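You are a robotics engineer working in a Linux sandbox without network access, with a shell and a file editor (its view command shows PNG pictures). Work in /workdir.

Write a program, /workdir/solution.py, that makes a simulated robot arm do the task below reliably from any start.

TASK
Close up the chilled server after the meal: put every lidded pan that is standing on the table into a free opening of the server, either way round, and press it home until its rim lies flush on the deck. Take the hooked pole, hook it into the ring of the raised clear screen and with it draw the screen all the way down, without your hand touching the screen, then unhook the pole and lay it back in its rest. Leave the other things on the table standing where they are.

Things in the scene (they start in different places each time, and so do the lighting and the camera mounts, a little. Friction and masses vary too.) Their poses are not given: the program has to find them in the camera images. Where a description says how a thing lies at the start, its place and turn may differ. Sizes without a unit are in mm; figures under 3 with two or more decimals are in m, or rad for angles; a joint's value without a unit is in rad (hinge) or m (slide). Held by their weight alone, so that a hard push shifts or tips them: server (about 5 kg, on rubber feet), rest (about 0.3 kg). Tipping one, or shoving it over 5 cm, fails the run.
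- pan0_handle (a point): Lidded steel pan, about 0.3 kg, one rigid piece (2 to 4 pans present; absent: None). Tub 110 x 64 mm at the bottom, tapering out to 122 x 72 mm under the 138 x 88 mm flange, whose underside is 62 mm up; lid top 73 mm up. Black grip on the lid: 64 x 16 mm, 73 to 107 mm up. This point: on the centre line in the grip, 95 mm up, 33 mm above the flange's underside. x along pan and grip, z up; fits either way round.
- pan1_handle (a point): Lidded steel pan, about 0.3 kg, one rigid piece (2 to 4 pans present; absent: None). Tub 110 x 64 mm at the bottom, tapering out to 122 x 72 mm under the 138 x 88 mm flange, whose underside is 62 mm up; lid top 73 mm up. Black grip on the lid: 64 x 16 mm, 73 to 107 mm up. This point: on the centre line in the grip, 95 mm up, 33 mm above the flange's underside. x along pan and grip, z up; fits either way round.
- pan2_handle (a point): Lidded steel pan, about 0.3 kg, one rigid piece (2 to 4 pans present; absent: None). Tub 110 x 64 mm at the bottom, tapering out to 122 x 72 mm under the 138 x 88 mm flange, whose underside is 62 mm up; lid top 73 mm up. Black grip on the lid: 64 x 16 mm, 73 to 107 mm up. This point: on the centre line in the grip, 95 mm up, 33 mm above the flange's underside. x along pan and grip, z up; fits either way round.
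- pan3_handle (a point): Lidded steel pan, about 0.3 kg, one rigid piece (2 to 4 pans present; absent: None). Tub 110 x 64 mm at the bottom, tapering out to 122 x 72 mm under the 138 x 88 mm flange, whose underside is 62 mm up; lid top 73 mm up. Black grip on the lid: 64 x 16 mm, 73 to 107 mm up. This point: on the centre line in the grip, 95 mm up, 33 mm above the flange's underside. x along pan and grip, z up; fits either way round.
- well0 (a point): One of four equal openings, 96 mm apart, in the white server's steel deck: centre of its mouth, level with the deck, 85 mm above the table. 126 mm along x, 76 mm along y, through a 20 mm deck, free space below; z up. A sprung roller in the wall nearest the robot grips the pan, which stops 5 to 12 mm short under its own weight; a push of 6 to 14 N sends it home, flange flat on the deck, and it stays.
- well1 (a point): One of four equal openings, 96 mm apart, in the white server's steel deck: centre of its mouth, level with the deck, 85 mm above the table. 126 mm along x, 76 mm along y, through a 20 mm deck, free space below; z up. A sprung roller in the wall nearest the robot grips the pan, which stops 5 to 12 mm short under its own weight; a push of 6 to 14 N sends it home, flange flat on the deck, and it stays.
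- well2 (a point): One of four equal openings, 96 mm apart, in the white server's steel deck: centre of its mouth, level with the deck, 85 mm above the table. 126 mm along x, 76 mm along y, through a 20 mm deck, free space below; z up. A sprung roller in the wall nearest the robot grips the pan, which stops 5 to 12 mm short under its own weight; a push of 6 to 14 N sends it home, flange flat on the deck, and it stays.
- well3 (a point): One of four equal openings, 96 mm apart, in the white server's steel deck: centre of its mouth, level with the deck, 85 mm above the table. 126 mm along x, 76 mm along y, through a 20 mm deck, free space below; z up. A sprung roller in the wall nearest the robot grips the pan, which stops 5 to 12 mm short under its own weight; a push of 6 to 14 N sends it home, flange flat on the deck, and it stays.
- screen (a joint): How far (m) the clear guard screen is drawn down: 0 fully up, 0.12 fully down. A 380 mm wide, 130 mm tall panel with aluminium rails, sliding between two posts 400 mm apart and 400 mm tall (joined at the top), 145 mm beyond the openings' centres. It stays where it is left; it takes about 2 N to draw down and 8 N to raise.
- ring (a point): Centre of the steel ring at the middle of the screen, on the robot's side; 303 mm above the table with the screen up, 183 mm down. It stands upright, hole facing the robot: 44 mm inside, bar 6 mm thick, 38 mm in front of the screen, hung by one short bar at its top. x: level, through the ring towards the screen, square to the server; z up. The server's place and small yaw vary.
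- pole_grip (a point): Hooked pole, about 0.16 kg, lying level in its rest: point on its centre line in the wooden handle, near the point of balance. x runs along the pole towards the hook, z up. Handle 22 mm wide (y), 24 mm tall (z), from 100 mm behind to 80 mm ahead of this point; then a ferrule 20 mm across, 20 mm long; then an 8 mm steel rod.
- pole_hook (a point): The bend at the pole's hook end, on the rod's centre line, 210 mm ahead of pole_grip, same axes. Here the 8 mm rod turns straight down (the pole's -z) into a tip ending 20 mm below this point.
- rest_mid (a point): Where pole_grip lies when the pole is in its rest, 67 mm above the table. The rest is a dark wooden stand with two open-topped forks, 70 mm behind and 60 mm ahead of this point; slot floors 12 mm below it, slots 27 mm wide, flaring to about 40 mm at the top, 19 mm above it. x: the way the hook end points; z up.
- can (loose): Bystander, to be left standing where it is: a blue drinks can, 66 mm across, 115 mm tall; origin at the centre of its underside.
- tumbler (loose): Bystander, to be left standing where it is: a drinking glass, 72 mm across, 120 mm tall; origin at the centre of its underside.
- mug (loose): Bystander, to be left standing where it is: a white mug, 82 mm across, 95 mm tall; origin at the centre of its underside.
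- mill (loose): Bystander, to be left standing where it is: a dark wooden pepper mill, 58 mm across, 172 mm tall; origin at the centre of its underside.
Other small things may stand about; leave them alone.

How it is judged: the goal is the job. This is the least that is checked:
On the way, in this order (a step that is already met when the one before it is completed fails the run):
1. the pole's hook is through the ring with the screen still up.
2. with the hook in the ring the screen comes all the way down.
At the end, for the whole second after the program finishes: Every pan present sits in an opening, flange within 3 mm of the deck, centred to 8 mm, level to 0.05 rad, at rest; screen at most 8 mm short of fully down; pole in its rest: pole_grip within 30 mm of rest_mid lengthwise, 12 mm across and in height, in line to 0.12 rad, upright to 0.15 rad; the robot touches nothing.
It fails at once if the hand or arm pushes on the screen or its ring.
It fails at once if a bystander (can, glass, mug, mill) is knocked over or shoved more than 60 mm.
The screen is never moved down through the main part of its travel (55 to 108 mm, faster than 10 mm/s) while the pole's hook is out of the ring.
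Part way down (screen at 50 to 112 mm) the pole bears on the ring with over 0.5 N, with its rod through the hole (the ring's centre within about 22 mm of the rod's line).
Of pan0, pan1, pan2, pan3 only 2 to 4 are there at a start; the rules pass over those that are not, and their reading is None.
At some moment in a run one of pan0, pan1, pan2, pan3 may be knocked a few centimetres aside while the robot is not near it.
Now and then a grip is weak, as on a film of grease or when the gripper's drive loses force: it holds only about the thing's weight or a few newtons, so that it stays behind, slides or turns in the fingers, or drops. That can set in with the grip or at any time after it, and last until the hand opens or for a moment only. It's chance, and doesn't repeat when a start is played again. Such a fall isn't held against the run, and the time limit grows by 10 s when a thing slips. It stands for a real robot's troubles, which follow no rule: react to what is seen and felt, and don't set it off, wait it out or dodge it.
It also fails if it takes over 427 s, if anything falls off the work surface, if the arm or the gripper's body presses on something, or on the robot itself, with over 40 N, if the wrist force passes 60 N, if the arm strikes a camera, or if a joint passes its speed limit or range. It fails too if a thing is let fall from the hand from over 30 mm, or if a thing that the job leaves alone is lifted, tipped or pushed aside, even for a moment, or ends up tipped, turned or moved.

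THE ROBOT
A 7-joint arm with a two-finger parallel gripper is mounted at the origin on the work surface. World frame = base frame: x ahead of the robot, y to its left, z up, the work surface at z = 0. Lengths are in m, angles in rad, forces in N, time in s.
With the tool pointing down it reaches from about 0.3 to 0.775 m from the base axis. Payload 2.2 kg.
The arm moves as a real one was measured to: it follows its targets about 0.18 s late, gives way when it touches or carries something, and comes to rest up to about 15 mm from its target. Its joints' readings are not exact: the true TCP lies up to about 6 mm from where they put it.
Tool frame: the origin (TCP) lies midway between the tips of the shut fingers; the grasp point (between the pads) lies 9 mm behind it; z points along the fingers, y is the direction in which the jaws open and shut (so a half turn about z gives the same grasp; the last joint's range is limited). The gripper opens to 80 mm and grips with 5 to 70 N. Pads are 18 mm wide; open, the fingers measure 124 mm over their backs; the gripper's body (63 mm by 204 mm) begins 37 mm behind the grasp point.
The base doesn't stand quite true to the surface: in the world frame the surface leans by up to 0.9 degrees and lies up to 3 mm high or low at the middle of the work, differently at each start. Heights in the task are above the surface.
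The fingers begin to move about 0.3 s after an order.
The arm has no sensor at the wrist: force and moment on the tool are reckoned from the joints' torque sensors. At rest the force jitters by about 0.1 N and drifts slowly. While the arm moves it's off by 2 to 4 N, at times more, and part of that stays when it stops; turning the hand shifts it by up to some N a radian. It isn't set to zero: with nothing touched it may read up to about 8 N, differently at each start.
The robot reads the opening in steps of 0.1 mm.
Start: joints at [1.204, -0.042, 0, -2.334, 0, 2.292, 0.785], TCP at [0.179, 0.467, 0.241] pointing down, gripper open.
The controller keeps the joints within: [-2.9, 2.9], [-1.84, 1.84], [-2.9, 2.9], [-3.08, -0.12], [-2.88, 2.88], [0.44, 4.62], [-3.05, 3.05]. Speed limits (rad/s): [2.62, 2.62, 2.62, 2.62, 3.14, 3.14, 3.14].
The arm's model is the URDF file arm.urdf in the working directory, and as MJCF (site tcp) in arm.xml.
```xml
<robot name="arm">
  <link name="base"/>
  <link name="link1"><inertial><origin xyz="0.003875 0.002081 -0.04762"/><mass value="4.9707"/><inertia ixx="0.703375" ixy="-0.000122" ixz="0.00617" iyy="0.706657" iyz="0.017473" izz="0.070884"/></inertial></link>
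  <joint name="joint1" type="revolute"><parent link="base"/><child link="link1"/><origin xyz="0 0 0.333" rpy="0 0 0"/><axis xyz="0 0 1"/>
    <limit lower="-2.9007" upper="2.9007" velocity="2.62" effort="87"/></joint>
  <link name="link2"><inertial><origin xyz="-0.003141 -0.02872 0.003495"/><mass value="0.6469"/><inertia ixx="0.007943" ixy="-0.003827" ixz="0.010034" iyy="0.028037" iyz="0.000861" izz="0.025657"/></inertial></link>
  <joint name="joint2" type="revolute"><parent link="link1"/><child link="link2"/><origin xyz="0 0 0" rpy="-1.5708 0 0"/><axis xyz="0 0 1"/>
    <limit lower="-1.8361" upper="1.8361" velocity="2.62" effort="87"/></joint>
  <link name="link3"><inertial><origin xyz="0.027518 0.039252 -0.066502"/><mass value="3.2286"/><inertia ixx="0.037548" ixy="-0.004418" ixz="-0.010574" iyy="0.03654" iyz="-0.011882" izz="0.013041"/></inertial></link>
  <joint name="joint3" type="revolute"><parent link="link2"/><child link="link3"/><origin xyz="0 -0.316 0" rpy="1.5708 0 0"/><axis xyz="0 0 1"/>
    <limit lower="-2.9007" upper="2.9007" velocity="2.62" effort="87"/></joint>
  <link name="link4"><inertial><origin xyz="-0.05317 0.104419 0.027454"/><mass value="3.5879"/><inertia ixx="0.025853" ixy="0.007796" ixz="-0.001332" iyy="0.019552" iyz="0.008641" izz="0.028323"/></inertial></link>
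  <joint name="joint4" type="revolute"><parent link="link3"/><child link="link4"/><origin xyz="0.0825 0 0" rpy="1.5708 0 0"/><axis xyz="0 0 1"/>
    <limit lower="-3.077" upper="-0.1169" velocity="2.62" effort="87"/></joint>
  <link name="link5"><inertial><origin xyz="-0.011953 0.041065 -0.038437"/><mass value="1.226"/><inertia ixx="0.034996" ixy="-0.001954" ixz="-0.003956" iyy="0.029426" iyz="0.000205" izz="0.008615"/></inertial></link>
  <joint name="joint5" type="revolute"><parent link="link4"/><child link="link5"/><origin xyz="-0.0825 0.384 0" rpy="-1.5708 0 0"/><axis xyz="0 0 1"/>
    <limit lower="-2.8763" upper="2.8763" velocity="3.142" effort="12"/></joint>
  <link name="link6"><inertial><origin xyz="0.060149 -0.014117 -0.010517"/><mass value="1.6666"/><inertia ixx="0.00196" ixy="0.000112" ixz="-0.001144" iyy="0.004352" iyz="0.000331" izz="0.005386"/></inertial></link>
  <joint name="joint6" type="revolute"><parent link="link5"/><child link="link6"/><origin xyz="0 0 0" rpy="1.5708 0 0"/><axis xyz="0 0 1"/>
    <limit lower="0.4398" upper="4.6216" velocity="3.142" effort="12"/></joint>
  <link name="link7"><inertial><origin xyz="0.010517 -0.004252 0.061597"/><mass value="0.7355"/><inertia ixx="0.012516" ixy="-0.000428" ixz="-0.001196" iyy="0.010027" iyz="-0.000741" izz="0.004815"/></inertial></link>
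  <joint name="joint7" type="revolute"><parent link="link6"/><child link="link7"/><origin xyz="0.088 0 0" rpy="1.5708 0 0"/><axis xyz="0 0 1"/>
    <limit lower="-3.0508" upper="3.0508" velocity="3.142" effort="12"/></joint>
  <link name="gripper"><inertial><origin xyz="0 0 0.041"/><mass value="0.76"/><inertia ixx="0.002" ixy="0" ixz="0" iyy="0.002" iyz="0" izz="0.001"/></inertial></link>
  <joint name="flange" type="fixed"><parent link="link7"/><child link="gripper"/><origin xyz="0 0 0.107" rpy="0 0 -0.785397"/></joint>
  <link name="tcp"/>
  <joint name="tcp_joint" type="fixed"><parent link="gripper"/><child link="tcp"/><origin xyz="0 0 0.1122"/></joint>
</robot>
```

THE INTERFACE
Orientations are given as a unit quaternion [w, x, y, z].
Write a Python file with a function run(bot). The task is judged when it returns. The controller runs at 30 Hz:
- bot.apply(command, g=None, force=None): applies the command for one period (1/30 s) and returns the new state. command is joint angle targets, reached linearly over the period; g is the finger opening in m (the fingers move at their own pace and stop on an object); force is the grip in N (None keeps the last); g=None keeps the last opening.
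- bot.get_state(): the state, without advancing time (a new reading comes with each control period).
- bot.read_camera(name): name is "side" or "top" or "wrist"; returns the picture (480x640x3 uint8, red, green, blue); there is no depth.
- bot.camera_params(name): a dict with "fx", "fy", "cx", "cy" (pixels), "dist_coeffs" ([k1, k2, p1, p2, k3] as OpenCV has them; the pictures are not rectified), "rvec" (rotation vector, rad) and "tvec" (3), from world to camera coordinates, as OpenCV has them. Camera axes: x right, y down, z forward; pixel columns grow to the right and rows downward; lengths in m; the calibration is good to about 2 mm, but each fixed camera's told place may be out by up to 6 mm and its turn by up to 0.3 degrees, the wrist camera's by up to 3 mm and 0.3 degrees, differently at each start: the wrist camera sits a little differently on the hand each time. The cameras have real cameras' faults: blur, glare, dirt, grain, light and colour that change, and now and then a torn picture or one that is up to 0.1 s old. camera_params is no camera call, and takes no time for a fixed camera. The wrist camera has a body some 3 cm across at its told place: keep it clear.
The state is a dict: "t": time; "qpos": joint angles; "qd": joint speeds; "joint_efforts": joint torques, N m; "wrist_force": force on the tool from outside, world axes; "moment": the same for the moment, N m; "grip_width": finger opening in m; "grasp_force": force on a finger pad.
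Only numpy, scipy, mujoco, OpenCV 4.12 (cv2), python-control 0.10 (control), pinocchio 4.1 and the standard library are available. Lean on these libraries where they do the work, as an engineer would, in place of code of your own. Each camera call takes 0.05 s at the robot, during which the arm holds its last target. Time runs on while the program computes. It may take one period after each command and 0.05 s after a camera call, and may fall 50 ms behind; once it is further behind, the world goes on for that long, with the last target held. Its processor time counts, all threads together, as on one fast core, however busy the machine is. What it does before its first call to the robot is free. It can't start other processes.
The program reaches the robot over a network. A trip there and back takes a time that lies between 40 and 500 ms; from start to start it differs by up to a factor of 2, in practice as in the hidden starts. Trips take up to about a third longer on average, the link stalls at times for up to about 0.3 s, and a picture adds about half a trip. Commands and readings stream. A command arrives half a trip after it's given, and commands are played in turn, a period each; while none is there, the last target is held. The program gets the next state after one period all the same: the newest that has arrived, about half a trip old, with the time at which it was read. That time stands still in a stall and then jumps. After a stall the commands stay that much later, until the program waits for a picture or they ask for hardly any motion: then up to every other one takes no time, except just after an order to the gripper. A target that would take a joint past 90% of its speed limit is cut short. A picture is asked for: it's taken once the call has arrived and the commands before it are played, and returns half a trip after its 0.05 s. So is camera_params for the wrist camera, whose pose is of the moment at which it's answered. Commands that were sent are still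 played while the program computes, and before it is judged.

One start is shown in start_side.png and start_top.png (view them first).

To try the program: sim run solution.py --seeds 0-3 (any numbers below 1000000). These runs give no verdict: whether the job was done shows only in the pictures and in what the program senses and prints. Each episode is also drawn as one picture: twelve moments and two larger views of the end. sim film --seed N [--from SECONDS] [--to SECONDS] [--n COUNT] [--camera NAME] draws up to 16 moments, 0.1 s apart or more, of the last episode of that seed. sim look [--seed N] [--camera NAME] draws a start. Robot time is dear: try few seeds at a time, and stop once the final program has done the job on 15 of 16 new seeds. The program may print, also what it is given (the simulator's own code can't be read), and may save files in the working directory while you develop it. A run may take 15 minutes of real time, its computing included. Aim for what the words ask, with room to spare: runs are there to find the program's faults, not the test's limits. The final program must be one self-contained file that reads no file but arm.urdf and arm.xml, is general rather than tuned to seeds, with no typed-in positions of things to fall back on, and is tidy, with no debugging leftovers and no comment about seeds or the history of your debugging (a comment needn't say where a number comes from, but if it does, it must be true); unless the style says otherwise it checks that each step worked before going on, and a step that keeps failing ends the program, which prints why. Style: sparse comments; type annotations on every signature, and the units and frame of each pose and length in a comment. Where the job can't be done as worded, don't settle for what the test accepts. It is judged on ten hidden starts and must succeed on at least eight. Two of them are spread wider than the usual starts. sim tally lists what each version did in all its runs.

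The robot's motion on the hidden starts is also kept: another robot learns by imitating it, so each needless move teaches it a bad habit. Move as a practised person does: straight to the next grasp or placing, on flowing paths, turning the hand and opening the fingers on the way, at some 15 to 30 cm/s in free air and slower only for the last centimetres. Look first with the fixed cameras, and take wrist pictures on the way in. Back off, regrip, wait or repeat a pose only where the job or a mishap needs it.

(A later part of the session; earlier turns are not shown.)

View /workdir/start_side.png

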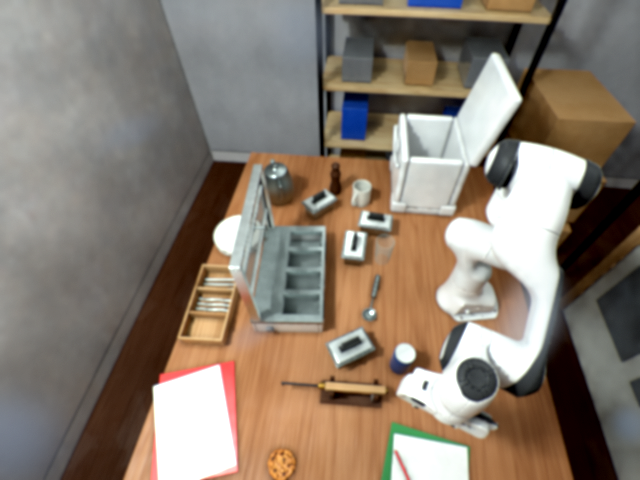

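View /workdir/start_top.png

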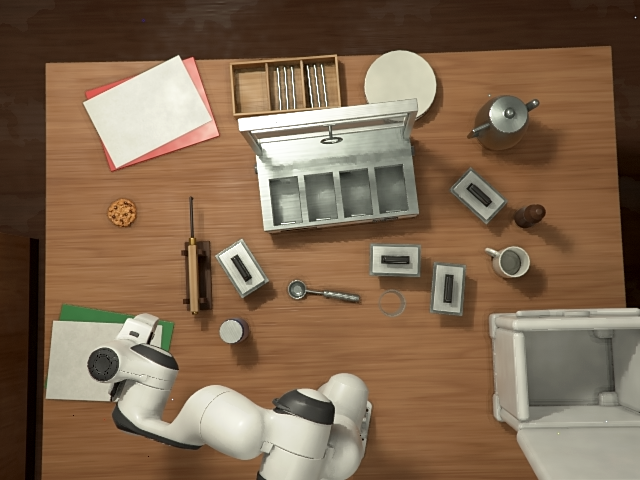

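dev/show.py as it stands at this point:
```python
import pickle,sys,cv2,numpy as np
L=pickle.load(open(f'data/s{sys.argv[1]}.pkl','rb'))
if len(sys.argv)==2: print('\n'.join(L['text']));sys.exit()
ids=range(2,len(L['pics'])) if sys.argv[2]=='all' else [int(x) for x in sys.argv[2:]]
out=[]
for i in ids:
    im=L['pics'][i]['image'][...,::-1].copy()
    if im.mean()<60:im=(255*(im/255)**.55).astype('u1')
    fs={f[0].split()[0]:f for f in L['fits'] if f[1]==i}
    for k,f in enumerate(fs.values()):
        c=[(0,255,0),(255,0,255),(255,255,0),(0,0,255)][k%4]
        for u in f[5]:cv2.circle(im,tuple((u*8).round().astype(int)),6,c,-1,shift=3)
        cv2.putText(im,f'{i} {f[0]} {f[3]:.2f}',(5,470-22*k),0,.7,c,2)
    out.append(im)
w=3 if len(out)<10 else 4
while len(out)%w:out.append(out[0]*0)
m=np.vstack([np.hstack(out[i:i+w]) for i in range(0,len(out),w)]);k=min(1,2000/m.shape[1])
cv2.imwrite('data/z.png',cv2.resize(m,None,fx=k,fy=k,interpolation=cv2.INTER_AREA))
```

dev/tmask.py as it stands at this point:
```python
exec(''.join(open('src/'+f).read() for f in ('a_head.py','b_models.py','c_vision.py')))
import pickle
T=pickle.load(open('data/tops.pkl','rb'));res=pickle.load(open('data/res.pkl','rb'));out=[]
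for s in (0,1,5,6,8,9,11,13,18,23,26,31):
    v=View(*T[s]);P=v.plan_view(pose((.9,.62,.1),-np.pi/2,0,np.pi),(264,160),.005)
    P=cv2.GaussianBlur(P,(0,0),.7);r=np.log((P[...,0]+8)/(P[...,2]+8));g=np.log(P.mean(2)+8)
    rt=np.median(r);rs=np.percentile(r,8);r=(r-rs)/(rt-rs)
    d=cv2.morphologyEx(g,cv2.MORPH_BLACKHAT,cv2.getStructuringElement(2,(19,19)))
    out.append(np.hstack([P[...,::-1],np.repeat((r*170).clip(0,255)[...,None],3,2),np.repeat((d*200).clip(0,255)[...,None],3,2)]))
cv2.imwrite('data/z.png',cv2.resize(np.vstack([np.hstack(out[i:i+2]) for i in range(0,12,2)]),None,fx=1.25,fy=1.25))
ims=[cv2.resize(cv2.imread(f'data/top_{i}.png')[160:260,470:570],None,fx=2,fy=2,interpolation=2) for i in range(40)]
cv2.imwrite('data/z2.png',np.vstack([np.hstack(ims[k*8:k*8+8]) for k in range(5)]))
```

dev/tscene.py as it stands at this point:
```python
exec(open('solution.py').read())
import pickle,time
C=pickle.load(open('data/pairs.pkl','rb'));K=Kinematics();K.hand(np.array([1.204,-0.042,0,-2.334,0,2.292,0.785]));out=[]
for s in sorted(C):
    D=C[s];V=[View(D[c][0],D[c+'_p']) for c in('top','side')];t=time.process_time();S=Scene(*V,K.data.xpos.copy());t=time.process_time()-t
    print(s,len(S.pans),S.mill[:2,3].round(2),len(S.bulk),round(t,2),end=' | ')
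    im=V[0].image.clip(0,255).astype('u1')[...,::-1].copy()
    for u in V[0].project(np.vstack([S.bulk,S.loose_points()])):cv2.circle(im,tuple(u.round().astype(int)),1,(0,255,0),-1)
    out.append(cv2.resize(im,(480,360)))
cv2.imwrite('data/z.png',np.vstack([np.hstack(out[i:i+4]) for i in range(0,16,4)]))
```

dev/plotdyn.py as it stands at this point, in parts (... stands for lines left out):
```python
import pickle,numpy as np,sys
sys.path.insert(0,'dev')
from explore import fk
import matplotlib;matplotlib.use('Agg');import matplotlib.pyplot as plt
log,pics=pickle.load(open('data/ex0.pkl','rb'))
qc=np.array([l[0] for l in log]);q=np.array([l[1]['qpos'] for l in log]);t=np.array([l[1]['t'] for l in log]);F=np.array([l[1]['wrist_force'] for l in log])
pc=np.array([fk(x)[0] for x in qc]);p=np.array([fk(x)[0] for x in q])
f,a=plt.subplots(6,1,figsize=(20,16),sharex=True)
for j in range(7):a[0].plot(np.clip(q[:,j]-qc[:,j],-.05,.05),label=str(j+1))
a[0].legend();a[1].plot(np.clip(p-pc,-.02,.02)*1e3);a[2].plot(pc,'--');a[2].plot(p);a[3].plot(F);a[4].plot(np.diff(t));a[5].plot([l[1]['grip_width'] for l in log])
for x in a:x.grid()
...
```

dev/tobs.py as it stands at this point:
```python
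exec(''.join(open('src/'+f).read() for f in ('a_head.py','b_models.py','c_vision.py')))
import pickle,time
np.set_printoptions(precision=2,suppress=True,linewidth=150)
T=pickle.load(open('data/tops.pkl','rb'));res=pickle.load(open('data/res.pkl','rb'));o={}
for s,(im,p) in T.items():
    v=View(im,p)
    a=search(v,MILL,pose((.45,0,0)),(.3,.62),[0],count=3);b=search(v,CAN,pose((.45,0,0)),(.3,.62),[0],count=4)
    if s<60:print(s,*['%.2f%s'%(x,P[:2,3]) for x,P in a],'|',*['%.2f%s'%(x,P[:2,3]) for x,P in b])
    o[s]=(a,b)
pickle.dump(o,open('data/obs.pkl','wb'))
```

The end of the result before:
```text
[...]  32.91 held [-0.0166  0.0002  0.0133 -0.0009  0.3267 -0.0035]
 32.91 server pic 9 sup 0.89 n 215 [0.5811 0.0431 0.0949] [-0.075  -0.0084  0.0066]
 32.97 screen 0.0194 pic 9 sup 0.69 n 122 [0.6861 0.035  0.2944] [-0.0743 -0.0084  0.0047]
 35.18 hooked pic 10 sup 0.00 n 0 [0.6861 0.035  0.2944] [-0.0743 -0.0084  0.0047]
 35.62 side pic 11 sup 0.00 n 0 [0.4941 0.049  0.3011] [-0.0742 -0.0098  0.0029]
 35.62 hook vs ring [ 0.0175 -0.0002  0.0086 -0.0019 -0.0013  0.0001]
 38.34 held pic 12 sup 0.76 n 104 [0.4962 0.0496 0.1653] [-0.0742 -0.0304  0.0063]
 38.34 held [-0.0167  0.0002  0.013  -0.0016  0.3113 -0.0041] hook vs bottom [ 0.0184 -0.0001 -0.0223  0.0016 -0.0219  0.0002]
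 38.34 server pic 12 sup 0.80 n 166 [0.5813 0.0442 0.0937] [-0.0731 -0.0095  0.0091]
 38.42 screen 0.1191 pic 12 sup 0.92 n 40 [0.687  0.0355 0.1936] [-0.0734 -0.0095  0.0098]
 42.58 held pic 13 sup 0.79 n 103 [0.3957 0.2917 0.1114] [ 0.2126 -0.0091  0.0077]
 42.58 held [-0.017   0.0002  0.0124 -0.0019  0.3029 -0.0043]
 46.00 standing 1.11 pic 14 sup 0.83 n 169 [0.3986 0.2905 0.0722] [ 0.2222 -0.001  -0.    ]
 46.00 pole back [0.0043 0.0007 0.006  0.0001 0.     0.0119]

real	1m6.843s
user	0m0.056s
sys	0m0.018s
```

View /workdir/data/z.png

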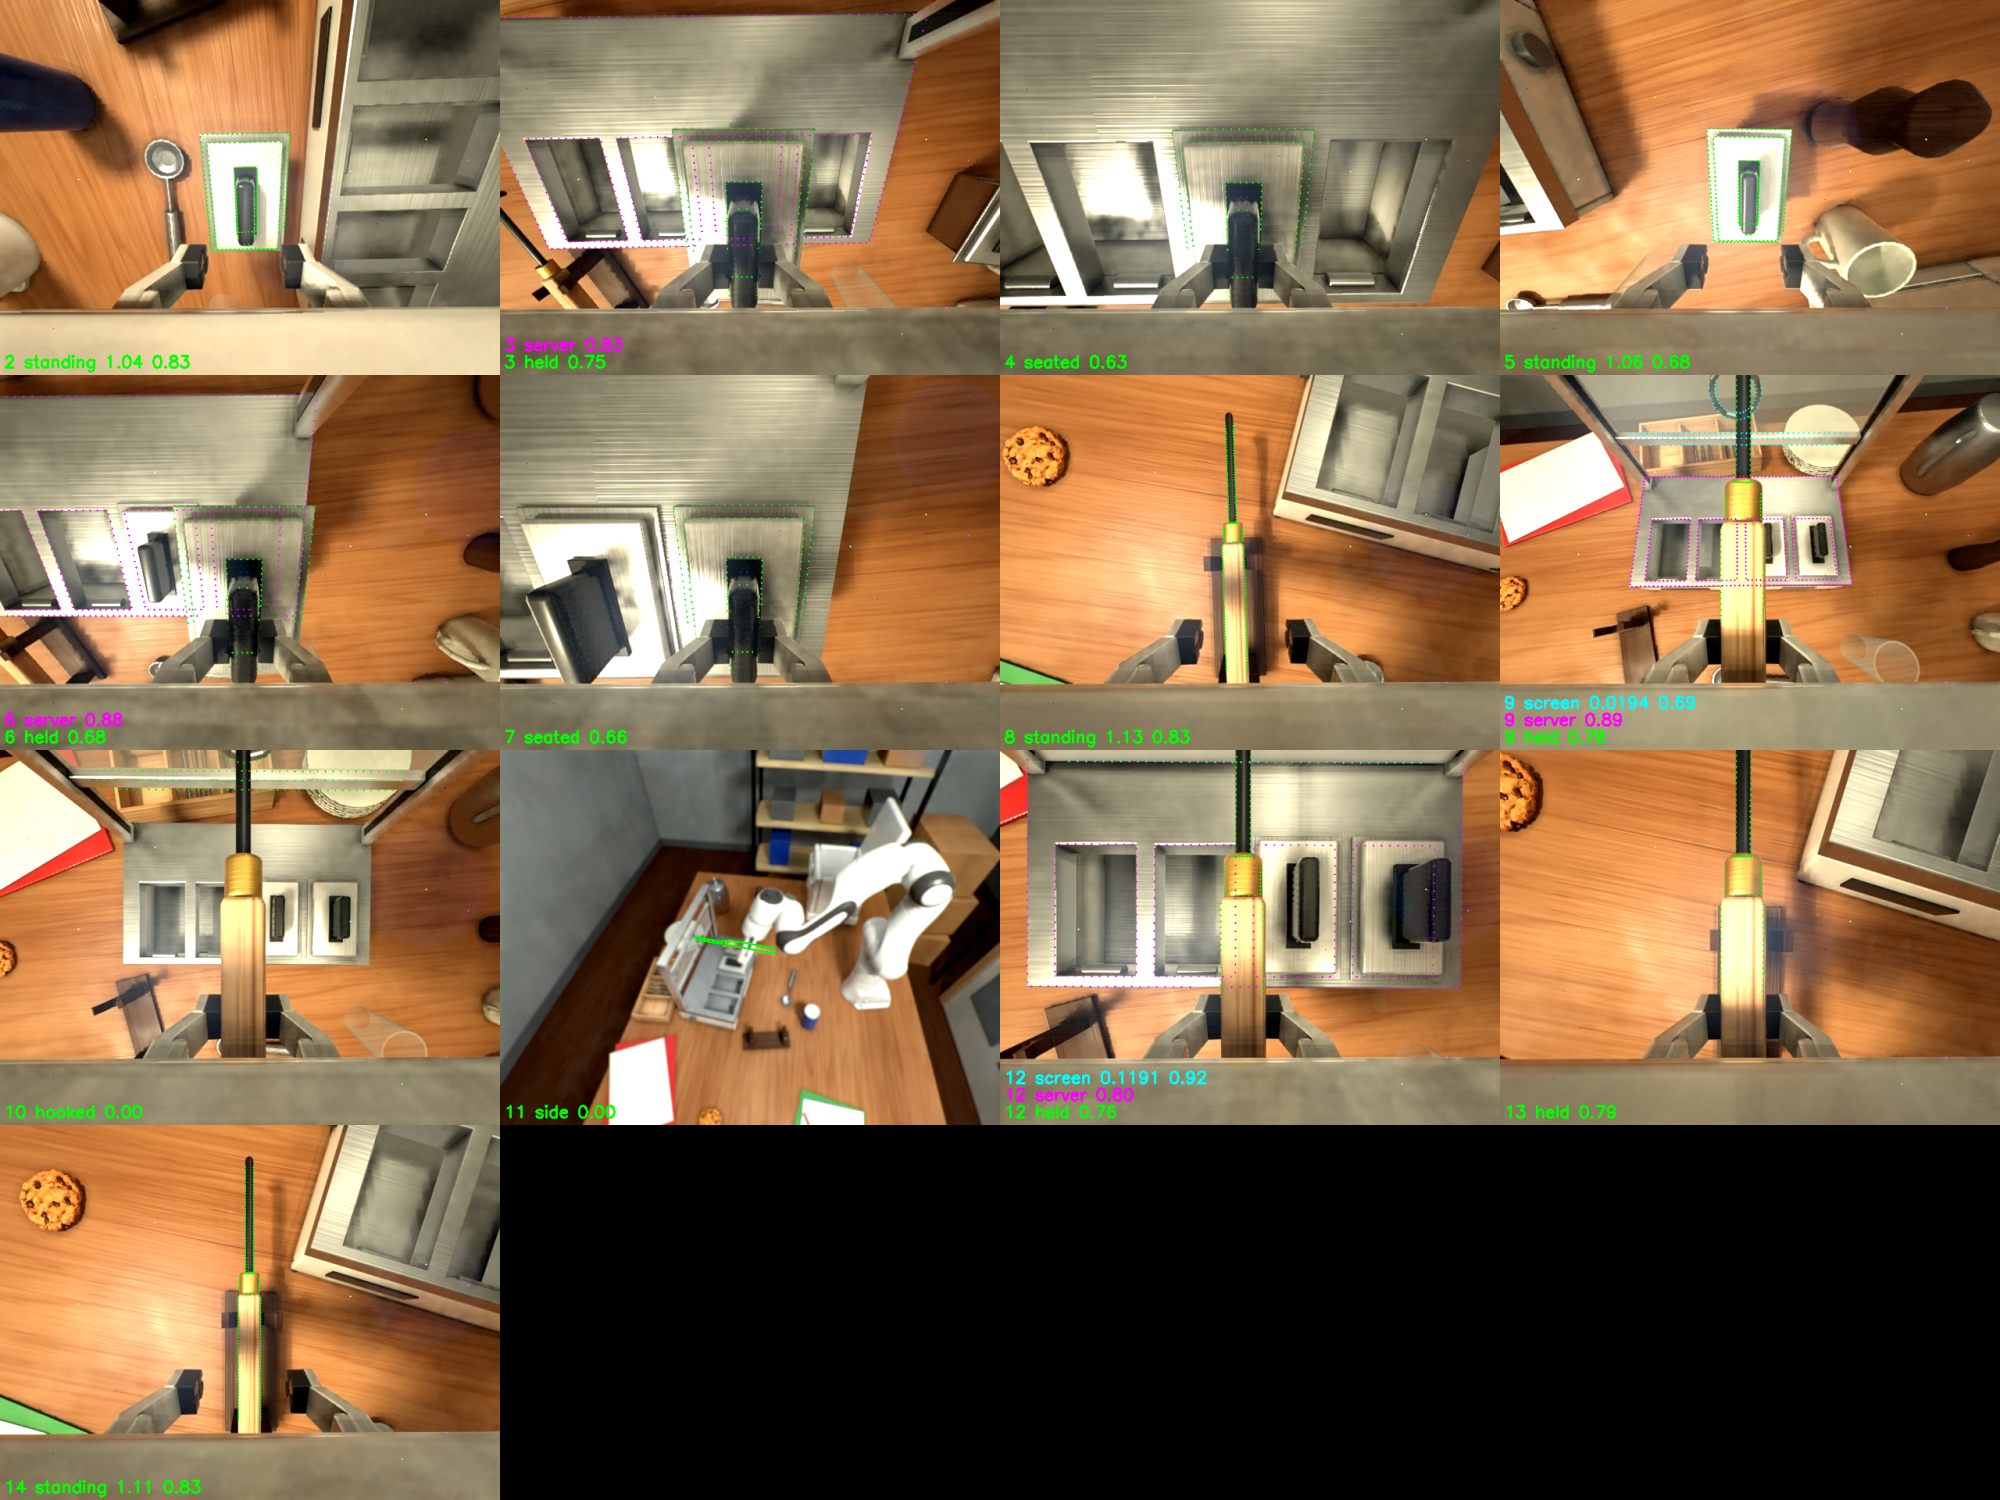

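```bash
cd /workdir; cat > dev/plot.py <<'E'
exec(open('solution.py').read())
import pickle,sys
import matplotlib;matplotlib.use('Agg');import matplotlib.pyplot as plt
L=pickle.load(open(f'data/s{sys.argv[1]}.pkl','rb'));K=Kinematics();S=L['steps']
t=np.array([s[2]['t'] for s in S]);ref=np.array([hand_vector(K.hand(s[0])) for s in S]);act=np.array([hand_vector(K.hand(s[2]['qpos'])) for s in S])
W=[1,1,1,.2,.2,.2];e=np.array([(lambda d:d[np.argmin(norm(d*W,axis=1))])(act[i]-np.array([np.interp(np.arange(max(0,i-20),i+.1,.1),np.arange(len(S)),c) for c in ref.T]).T) for i in range(len(S))])
f,a=plt.subplots(7,1,figsize=(22,18),sharex=True)
a[0].plot(t,act[:,:3]);a[1].plot(t,e[:,:3]*1e3);a[1].set_ylim(-10,10);a[2].plot(t,e[:,3:]);a[2].set_ylim(-.04,.04);a[3].plot(t,[s[2]['wrist_force'] for s in S]);a[4].plot(t,[s[3] for s in S])
a[5].plot(t,[s[2]['grip_width']*1e3 for s in S]);a[5].plot(t,[s[2]['grasp_force'] for s in S])
v=[]
for s in S:h=K.hand(s[2]['qpos']);v.append(norm(K.jacobian(h[:3,3])[:3]@s[2]['qd']))
a[6].plot(t,v)
for x in a:
    x.grid()
    for p in L['pics']:x.axvline(p['state']['t'],c='k',lw=.5)
if len(sys.argv)>2:a[0].set_xlim(float(sys.argv[2]),float(sys.argv[3]))
plt.tight_layout();plt.savefig('data/z2.png',dpi=80)
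E
python dev/plot.py 0
cat > dev/zoom.py <<'E'
import pickle,sys,cv2,numpy as np
L=pickle.load(open(f'data/s{sys.argv[1]}.pkl','rb'));x,y,w,h,k=map(int,sys.argv[2].split(','));out=[]
for i in map(int,sys.argv[3:]):
    im=L['pics'][i]['image'][y:y+h,x:x+w,::-1]
    if im.mean()<60:im=(255*(im/255)**.55).astype('u1')
    im=cv2.resize(im,None,fx=k,fy=k,interpolation=2)
    for n,f in enumerate({f[0].split()[0]:f for f in L['fits'] if f[1]==i}.values()):
        for u in f[5]:cv2.circle(im,tuple(((u-[x,y]+.5)*k-.5).round().astype(int)),1,[(0,255,0),(255,0,255),(255,255,0),(0,0,255)][n%4],-1)
    out.append(im)
cv2.imwrite('data/z.png',np.hstack(out))
E
python dev/zoom.py 0 270,0,90,330,4 8 9 12 13 14
```

View /workdir/data/z.png

View /workdir/data/z2.png

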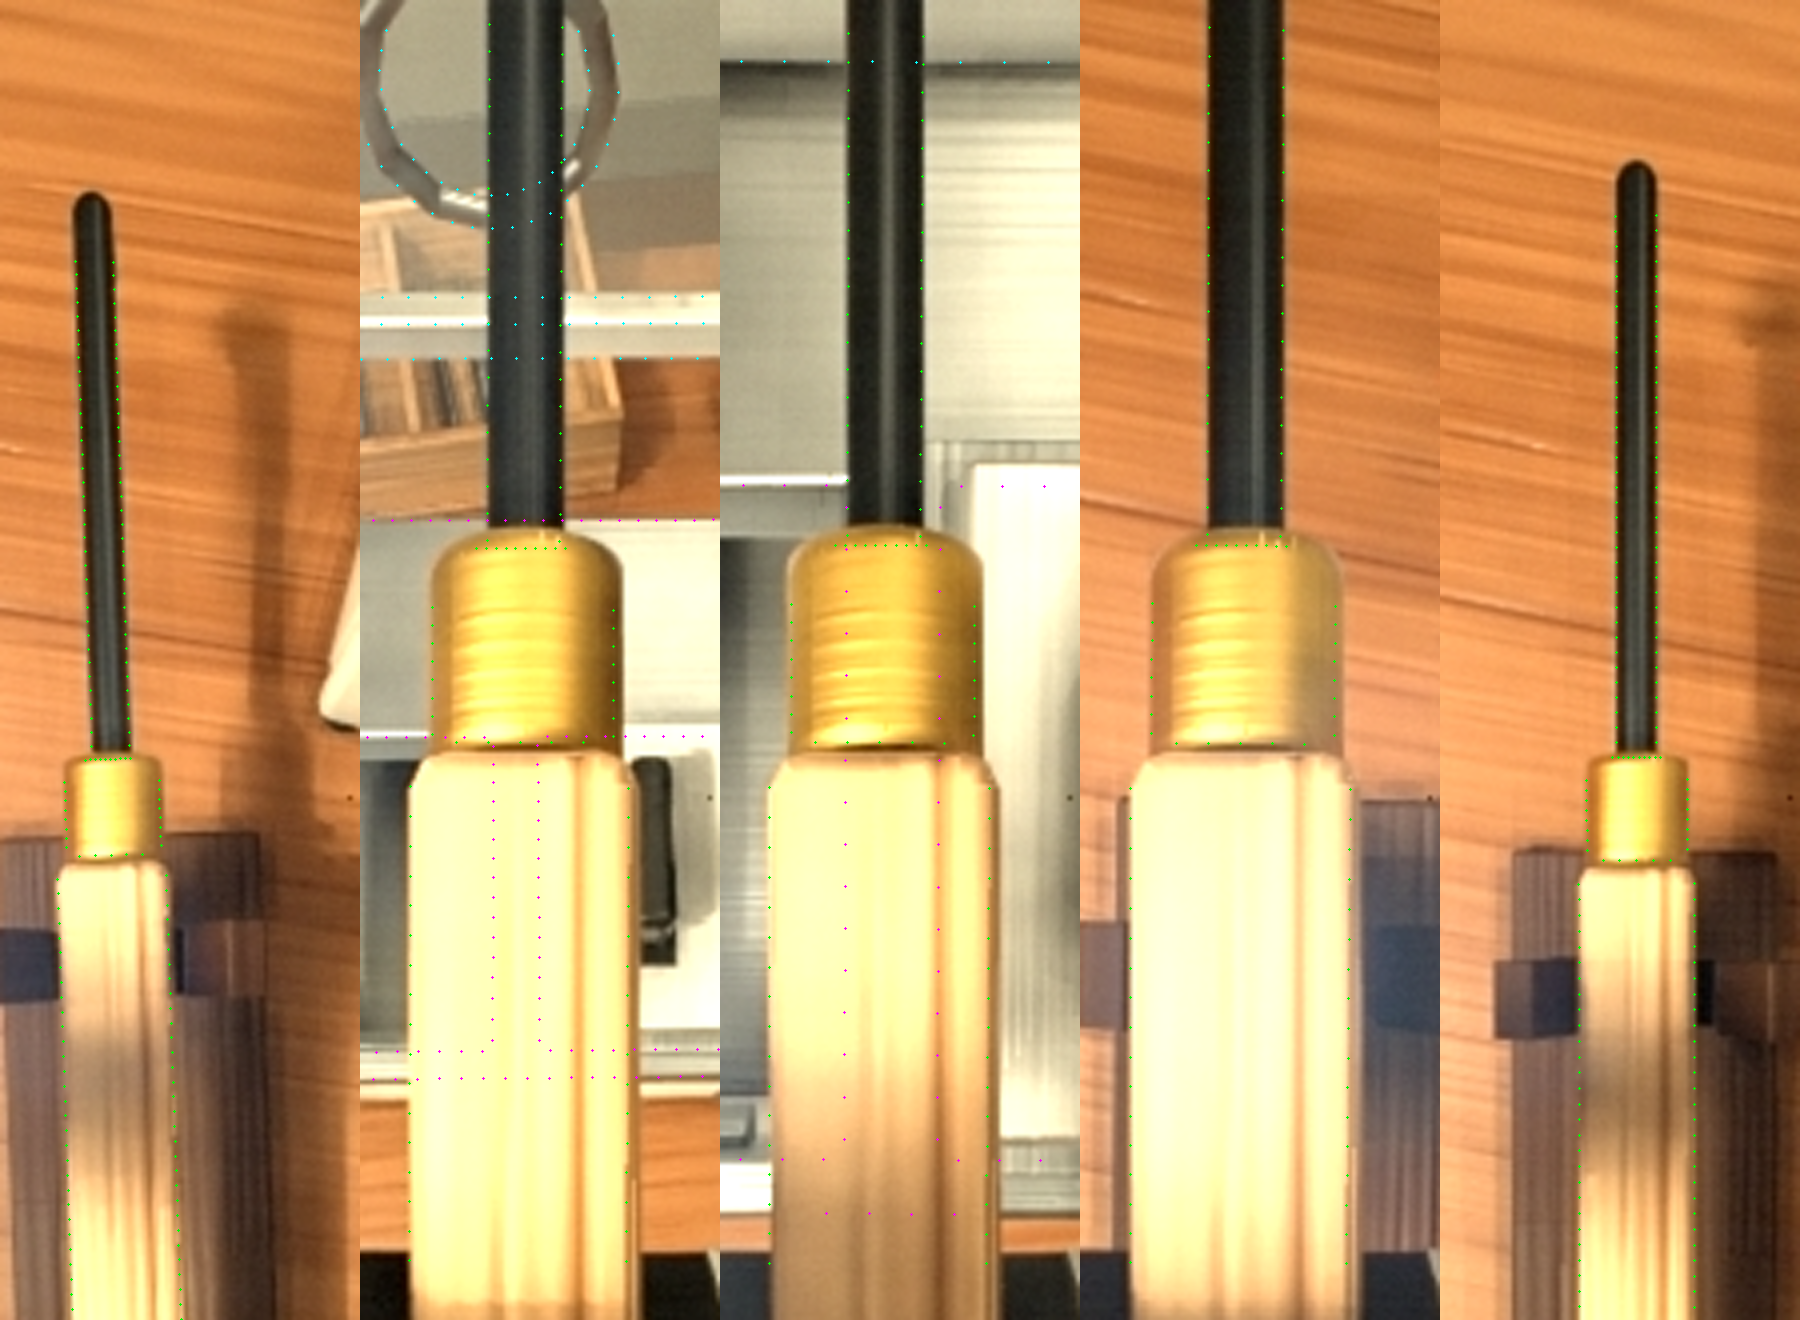

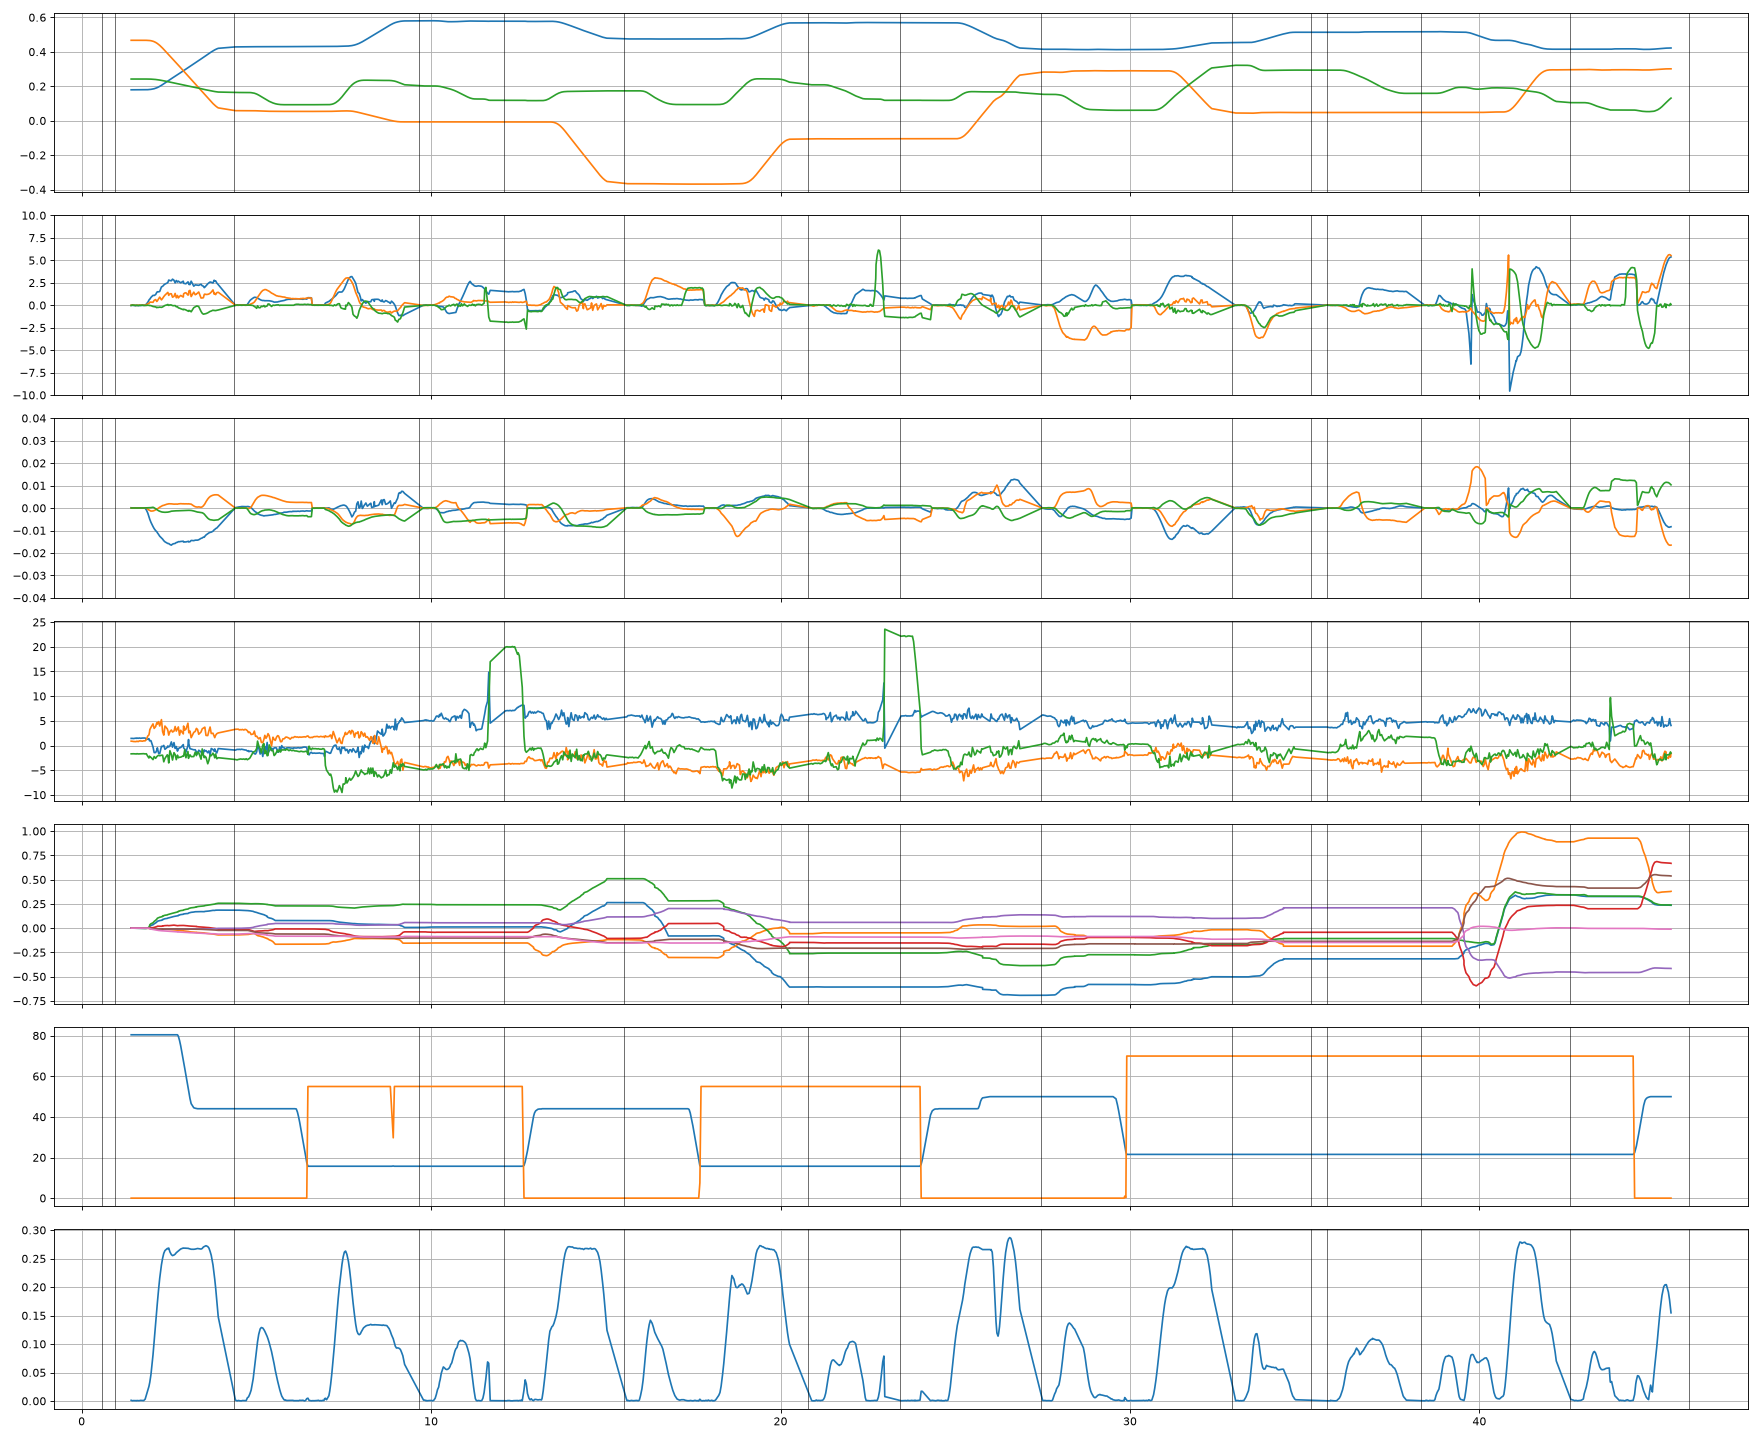

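```bash
cd /workdir; cat > dev/lib.py <<'E'
exec(open('solution.py').read())
import pickle,sys,time
np.set_printoptions(precision=4,suppress=True,linewidth=170)
def load(s): return pickle.load(open(f'data/s{s}.pkl','rb'))
def view_of(p):
    v=View(p['image'],p['params'],p['camera'])
    if p['name']=='wrist':v.hand=placed(p['hand'],hand_in_view(p['width']))
    return v
def eul(P): return np.r_[P[:3,3],Rotation.from_matrix(P[:3,:3]).as_euler('ZYX')]
E
cat > dev/calpole.py <<'E'
exec(open('dev/lib.py').read())
L=load(0);log,pics=pickle.load(open('data/ex0.pkl','rb'));V={p[0]:View(p[2],p[4]) for p in pics if p[1]=='wrist'}
V['8']=view_of(L['pics'][8])
ROD=rod((.105,0,0),(.2,0,0),.004,.003)
P0=pose((.3946,.2866,.074),.208,-.006,0)
for n in('polehi','polelo','8','w2','w1','w0','ring'):
    v=V[n];f=fit(v,ROD,P0,[1e-4,.004,1e-4,1e-4,1e-4,.01]);print(n,eul(f.pose),f.support,carry(inv(P0),v.eye))
out=[]
for n,z in(('polehi',0),('polehi',.011),('polelo',.011),('8',0),('8',.011),('w2',0)):
    im=V[n].plan_view(P0@pose((-.12,.025,z),0,0,np.pi),(1800,250),.0002).clip(0,255).astype('u1')[...,::-1].copy()
    for x in(-.1,.08,.1,.214):cv2.line(im,(int((x+.12)*5000),0),(int((x+.12)*5000),250),(0,255,0))
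    out.append(im)
cv2.imwrite('data/z.png',np.vstack(out))
E
python dev/calpole.py
```

View /workdir/data/z.png

```text
polehi [ 0.3946  0.2864  0.074   0.2064 -0.006   0.    ] 0.9265505075454712 [0.0822 0.0117 0.2203]
polelo [ 0.3947  0.2863  0.074   0.2079 -0.006   0.    ] 0.9275374412536621 [0.0893 0.0151 0.1498]
8 [ 0.3943  0.2881  0.074   0.2109 -0.006  -0.    ] 0.9271295070648193 [ 0.0558 -0.0121  0.1902]
w2 [ 0.3939  0.29    0.074   0.2112 -0.006  -0.    ] 0.5072032809257507 [ 0.0565 -0.1847  0.2267]
w1 [ 0.3951  0.2843  0.074   0.2084 -0.006  -0.    ] 0.7816250324249268 [ 0.1969 -0.1416  0.2298]
w0 [ 0.3953  0.2832  0.074   0.2072 -0.006   0.    ] 0.8660861253738403 [ 0.1863 -0.3357  0.23  ]
ring [ 0.395   0.2848  0.074   0.2076 -0.006   0.    ] 0.8969253301620483 [ 0.0785 -0.2433  0.3172]
```

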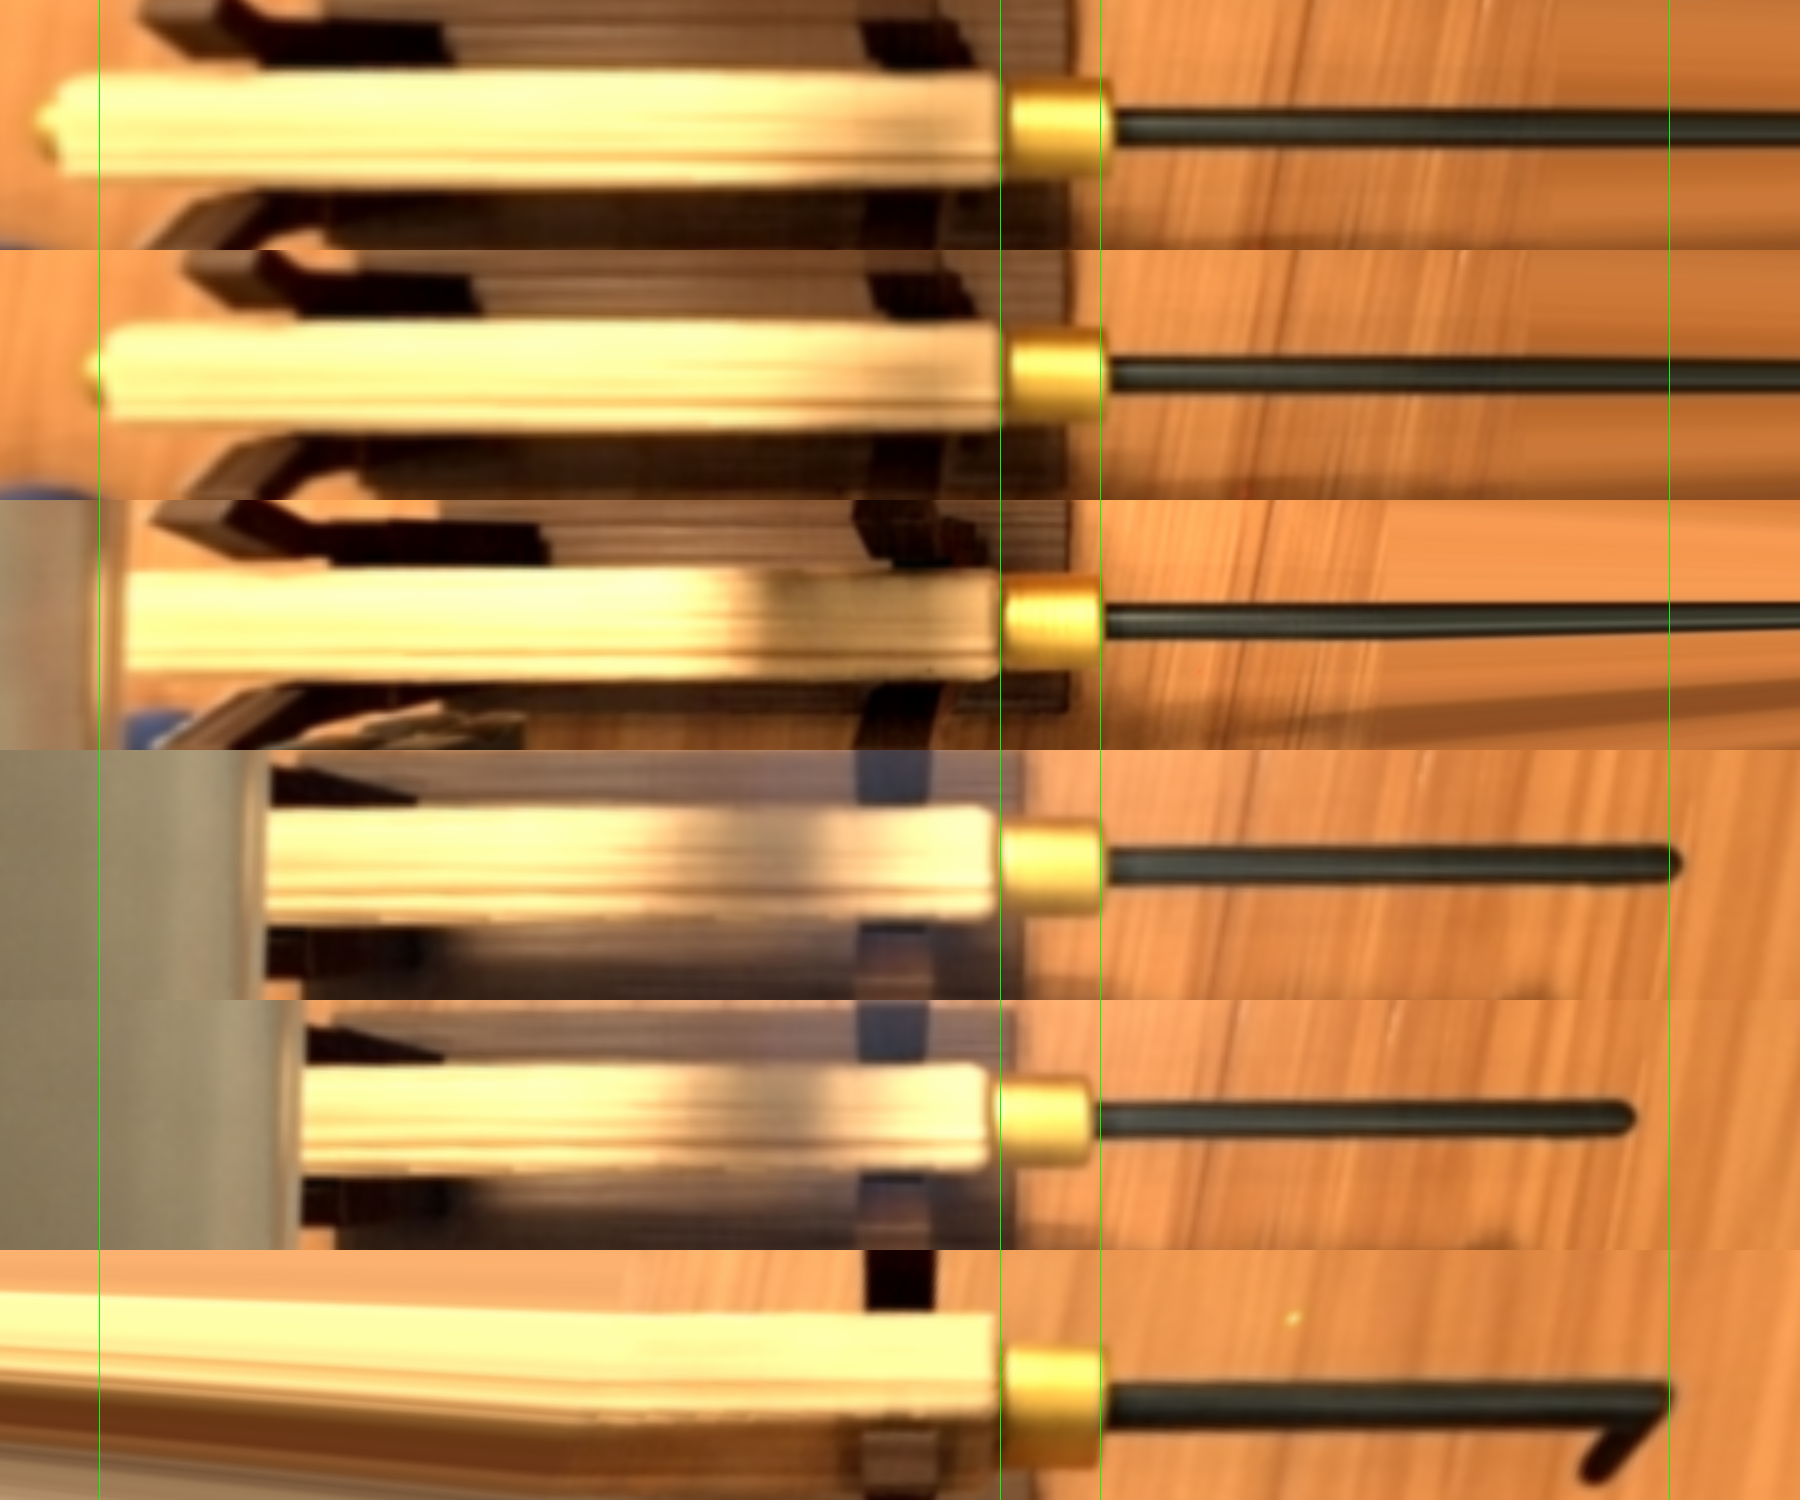

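```bash
cd /workdir; cat > dev/mom.py <<'E'
exec(open('dev/lib.py').read())
import matplotlib;matplotlib.use('Agg');import matplotlib.pyplot as plt
L=load(sys.argv[1]);S=L['steps'];K=Kinematics();t=np.array([s[2]['t'] for s in S]);f,a=plt.subplots(4,1,figsize=(18,12),sharex=True)
a[0].plot(t,[s[2]['moment'] for s in S]);a[1].plot(t,[s[2]['wrist_force'] for s in S]);a[2].plot(t,[K.hand(s[2]['qpos'])[:3,3] for s in S]);a[3].plot(t,[s[2]['qpos'] for s in S])
a[0].set_xlim(float(sys.argv[2]),float(sys.argv[3]));[x.grid() for x in a];plt.tight_layout();plt.savefig('data/z2.png',dpi=80)
q=L['pics'][3]['state']['qpos'];h=K.hand(q);J=K.jacobian(carry(h,np.array([0,0,.1122])));Kq=JOINT_SPRING+J.T@FLANGE_SPRING@J;J=K.jacobian(h[:3,3])[:3];print(1/np.diag(J@inv(Kq)@J.T))
E
python dev/mom.py 0 27 46
cat > dev/tpan.py <<'E'
exec(open('dev/lib.py').read())
T=pickle.load(open('data/tops.pkl','rb'));res=pickle.load(open('data/res.pkl','rb'));R=[]
lid=PAN.tones[PAN.tones[:,3]>0,:3];ring=rectangle(.082,.057,(0,0,-.03),step=.02)[:,:3]
for s in T:
    v=View(*T[s]);S=res[s][0][0][1]
    def red(P,pts):c=v.sample(v.project(carry(P,pts))[None])[0]+8;return np.log(c[:,0]/c[:,2])
    for sc,P in search(v,PAN,pose((.47,0,.095)),(.32,.64),np.arange(30)*np.pi/30,count=8):
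        if inside(S,CABINET,P[:3,3],.03):continue
        R.append((s,sc,np.percentile(red(P,ring),30)-np.percentile(red(P,lid),80),fit(v,FLANGE,P,[.003,.003,1e-4,1e-4,1e-4,.05],reach=1.5).support,*P[:2,3]))
R=np.array(R);np.set_printoptions(precision=2);print(R[(R[:,1]>.76)&(R[:,1]<1.06)][np.argsort(R[(R[:,1]>.76)&(R[:,1]<1.06),1])]);print(np.sort(R[R[:,1]>.95,2])[:12],np.sort(R[R[:,1]<.95,2])[-12:])
E
python dev/tpan.py
```

View /workdir/data/z2.png

```text
[527.5152 425.5976 511.0437]
[[ 32.     1.     0.51   0.5    0.44  -0.3 ]
 [ 96.     1.01   0.61   0.55   0.62  -0.26]
 [ 95.     1.02   0.7    0.46   0.48  -0.4 ]
 [ 35.     1.02   0.58   0.56   0.41   0.12]
 [ 72.     1.03   0.19   0.64   0.42  -0.1 ]
 [115.     1.03   0.29   0.49   0.56  -0.36]
 [ 72.     1.04   0.3    0.51   0.56  -0.36]
 [  2.     1.04   0.65   0.53   0.43  -0.26]
 [ 89.     1.05   0.48   0.59   0.4   -0.2 ]
 [ 97.     1.06   0.23   0.75   0.42   0.04]]
[0.01 0.04 0.09 0.11 0.12 0.14 0.15 0.15 0.16 0.19 0.2  0.21] [-0.   -0.   -0.   -0.    0.    0.01  0.01  0.01  0.01  0.01  0.01  0.03]
```

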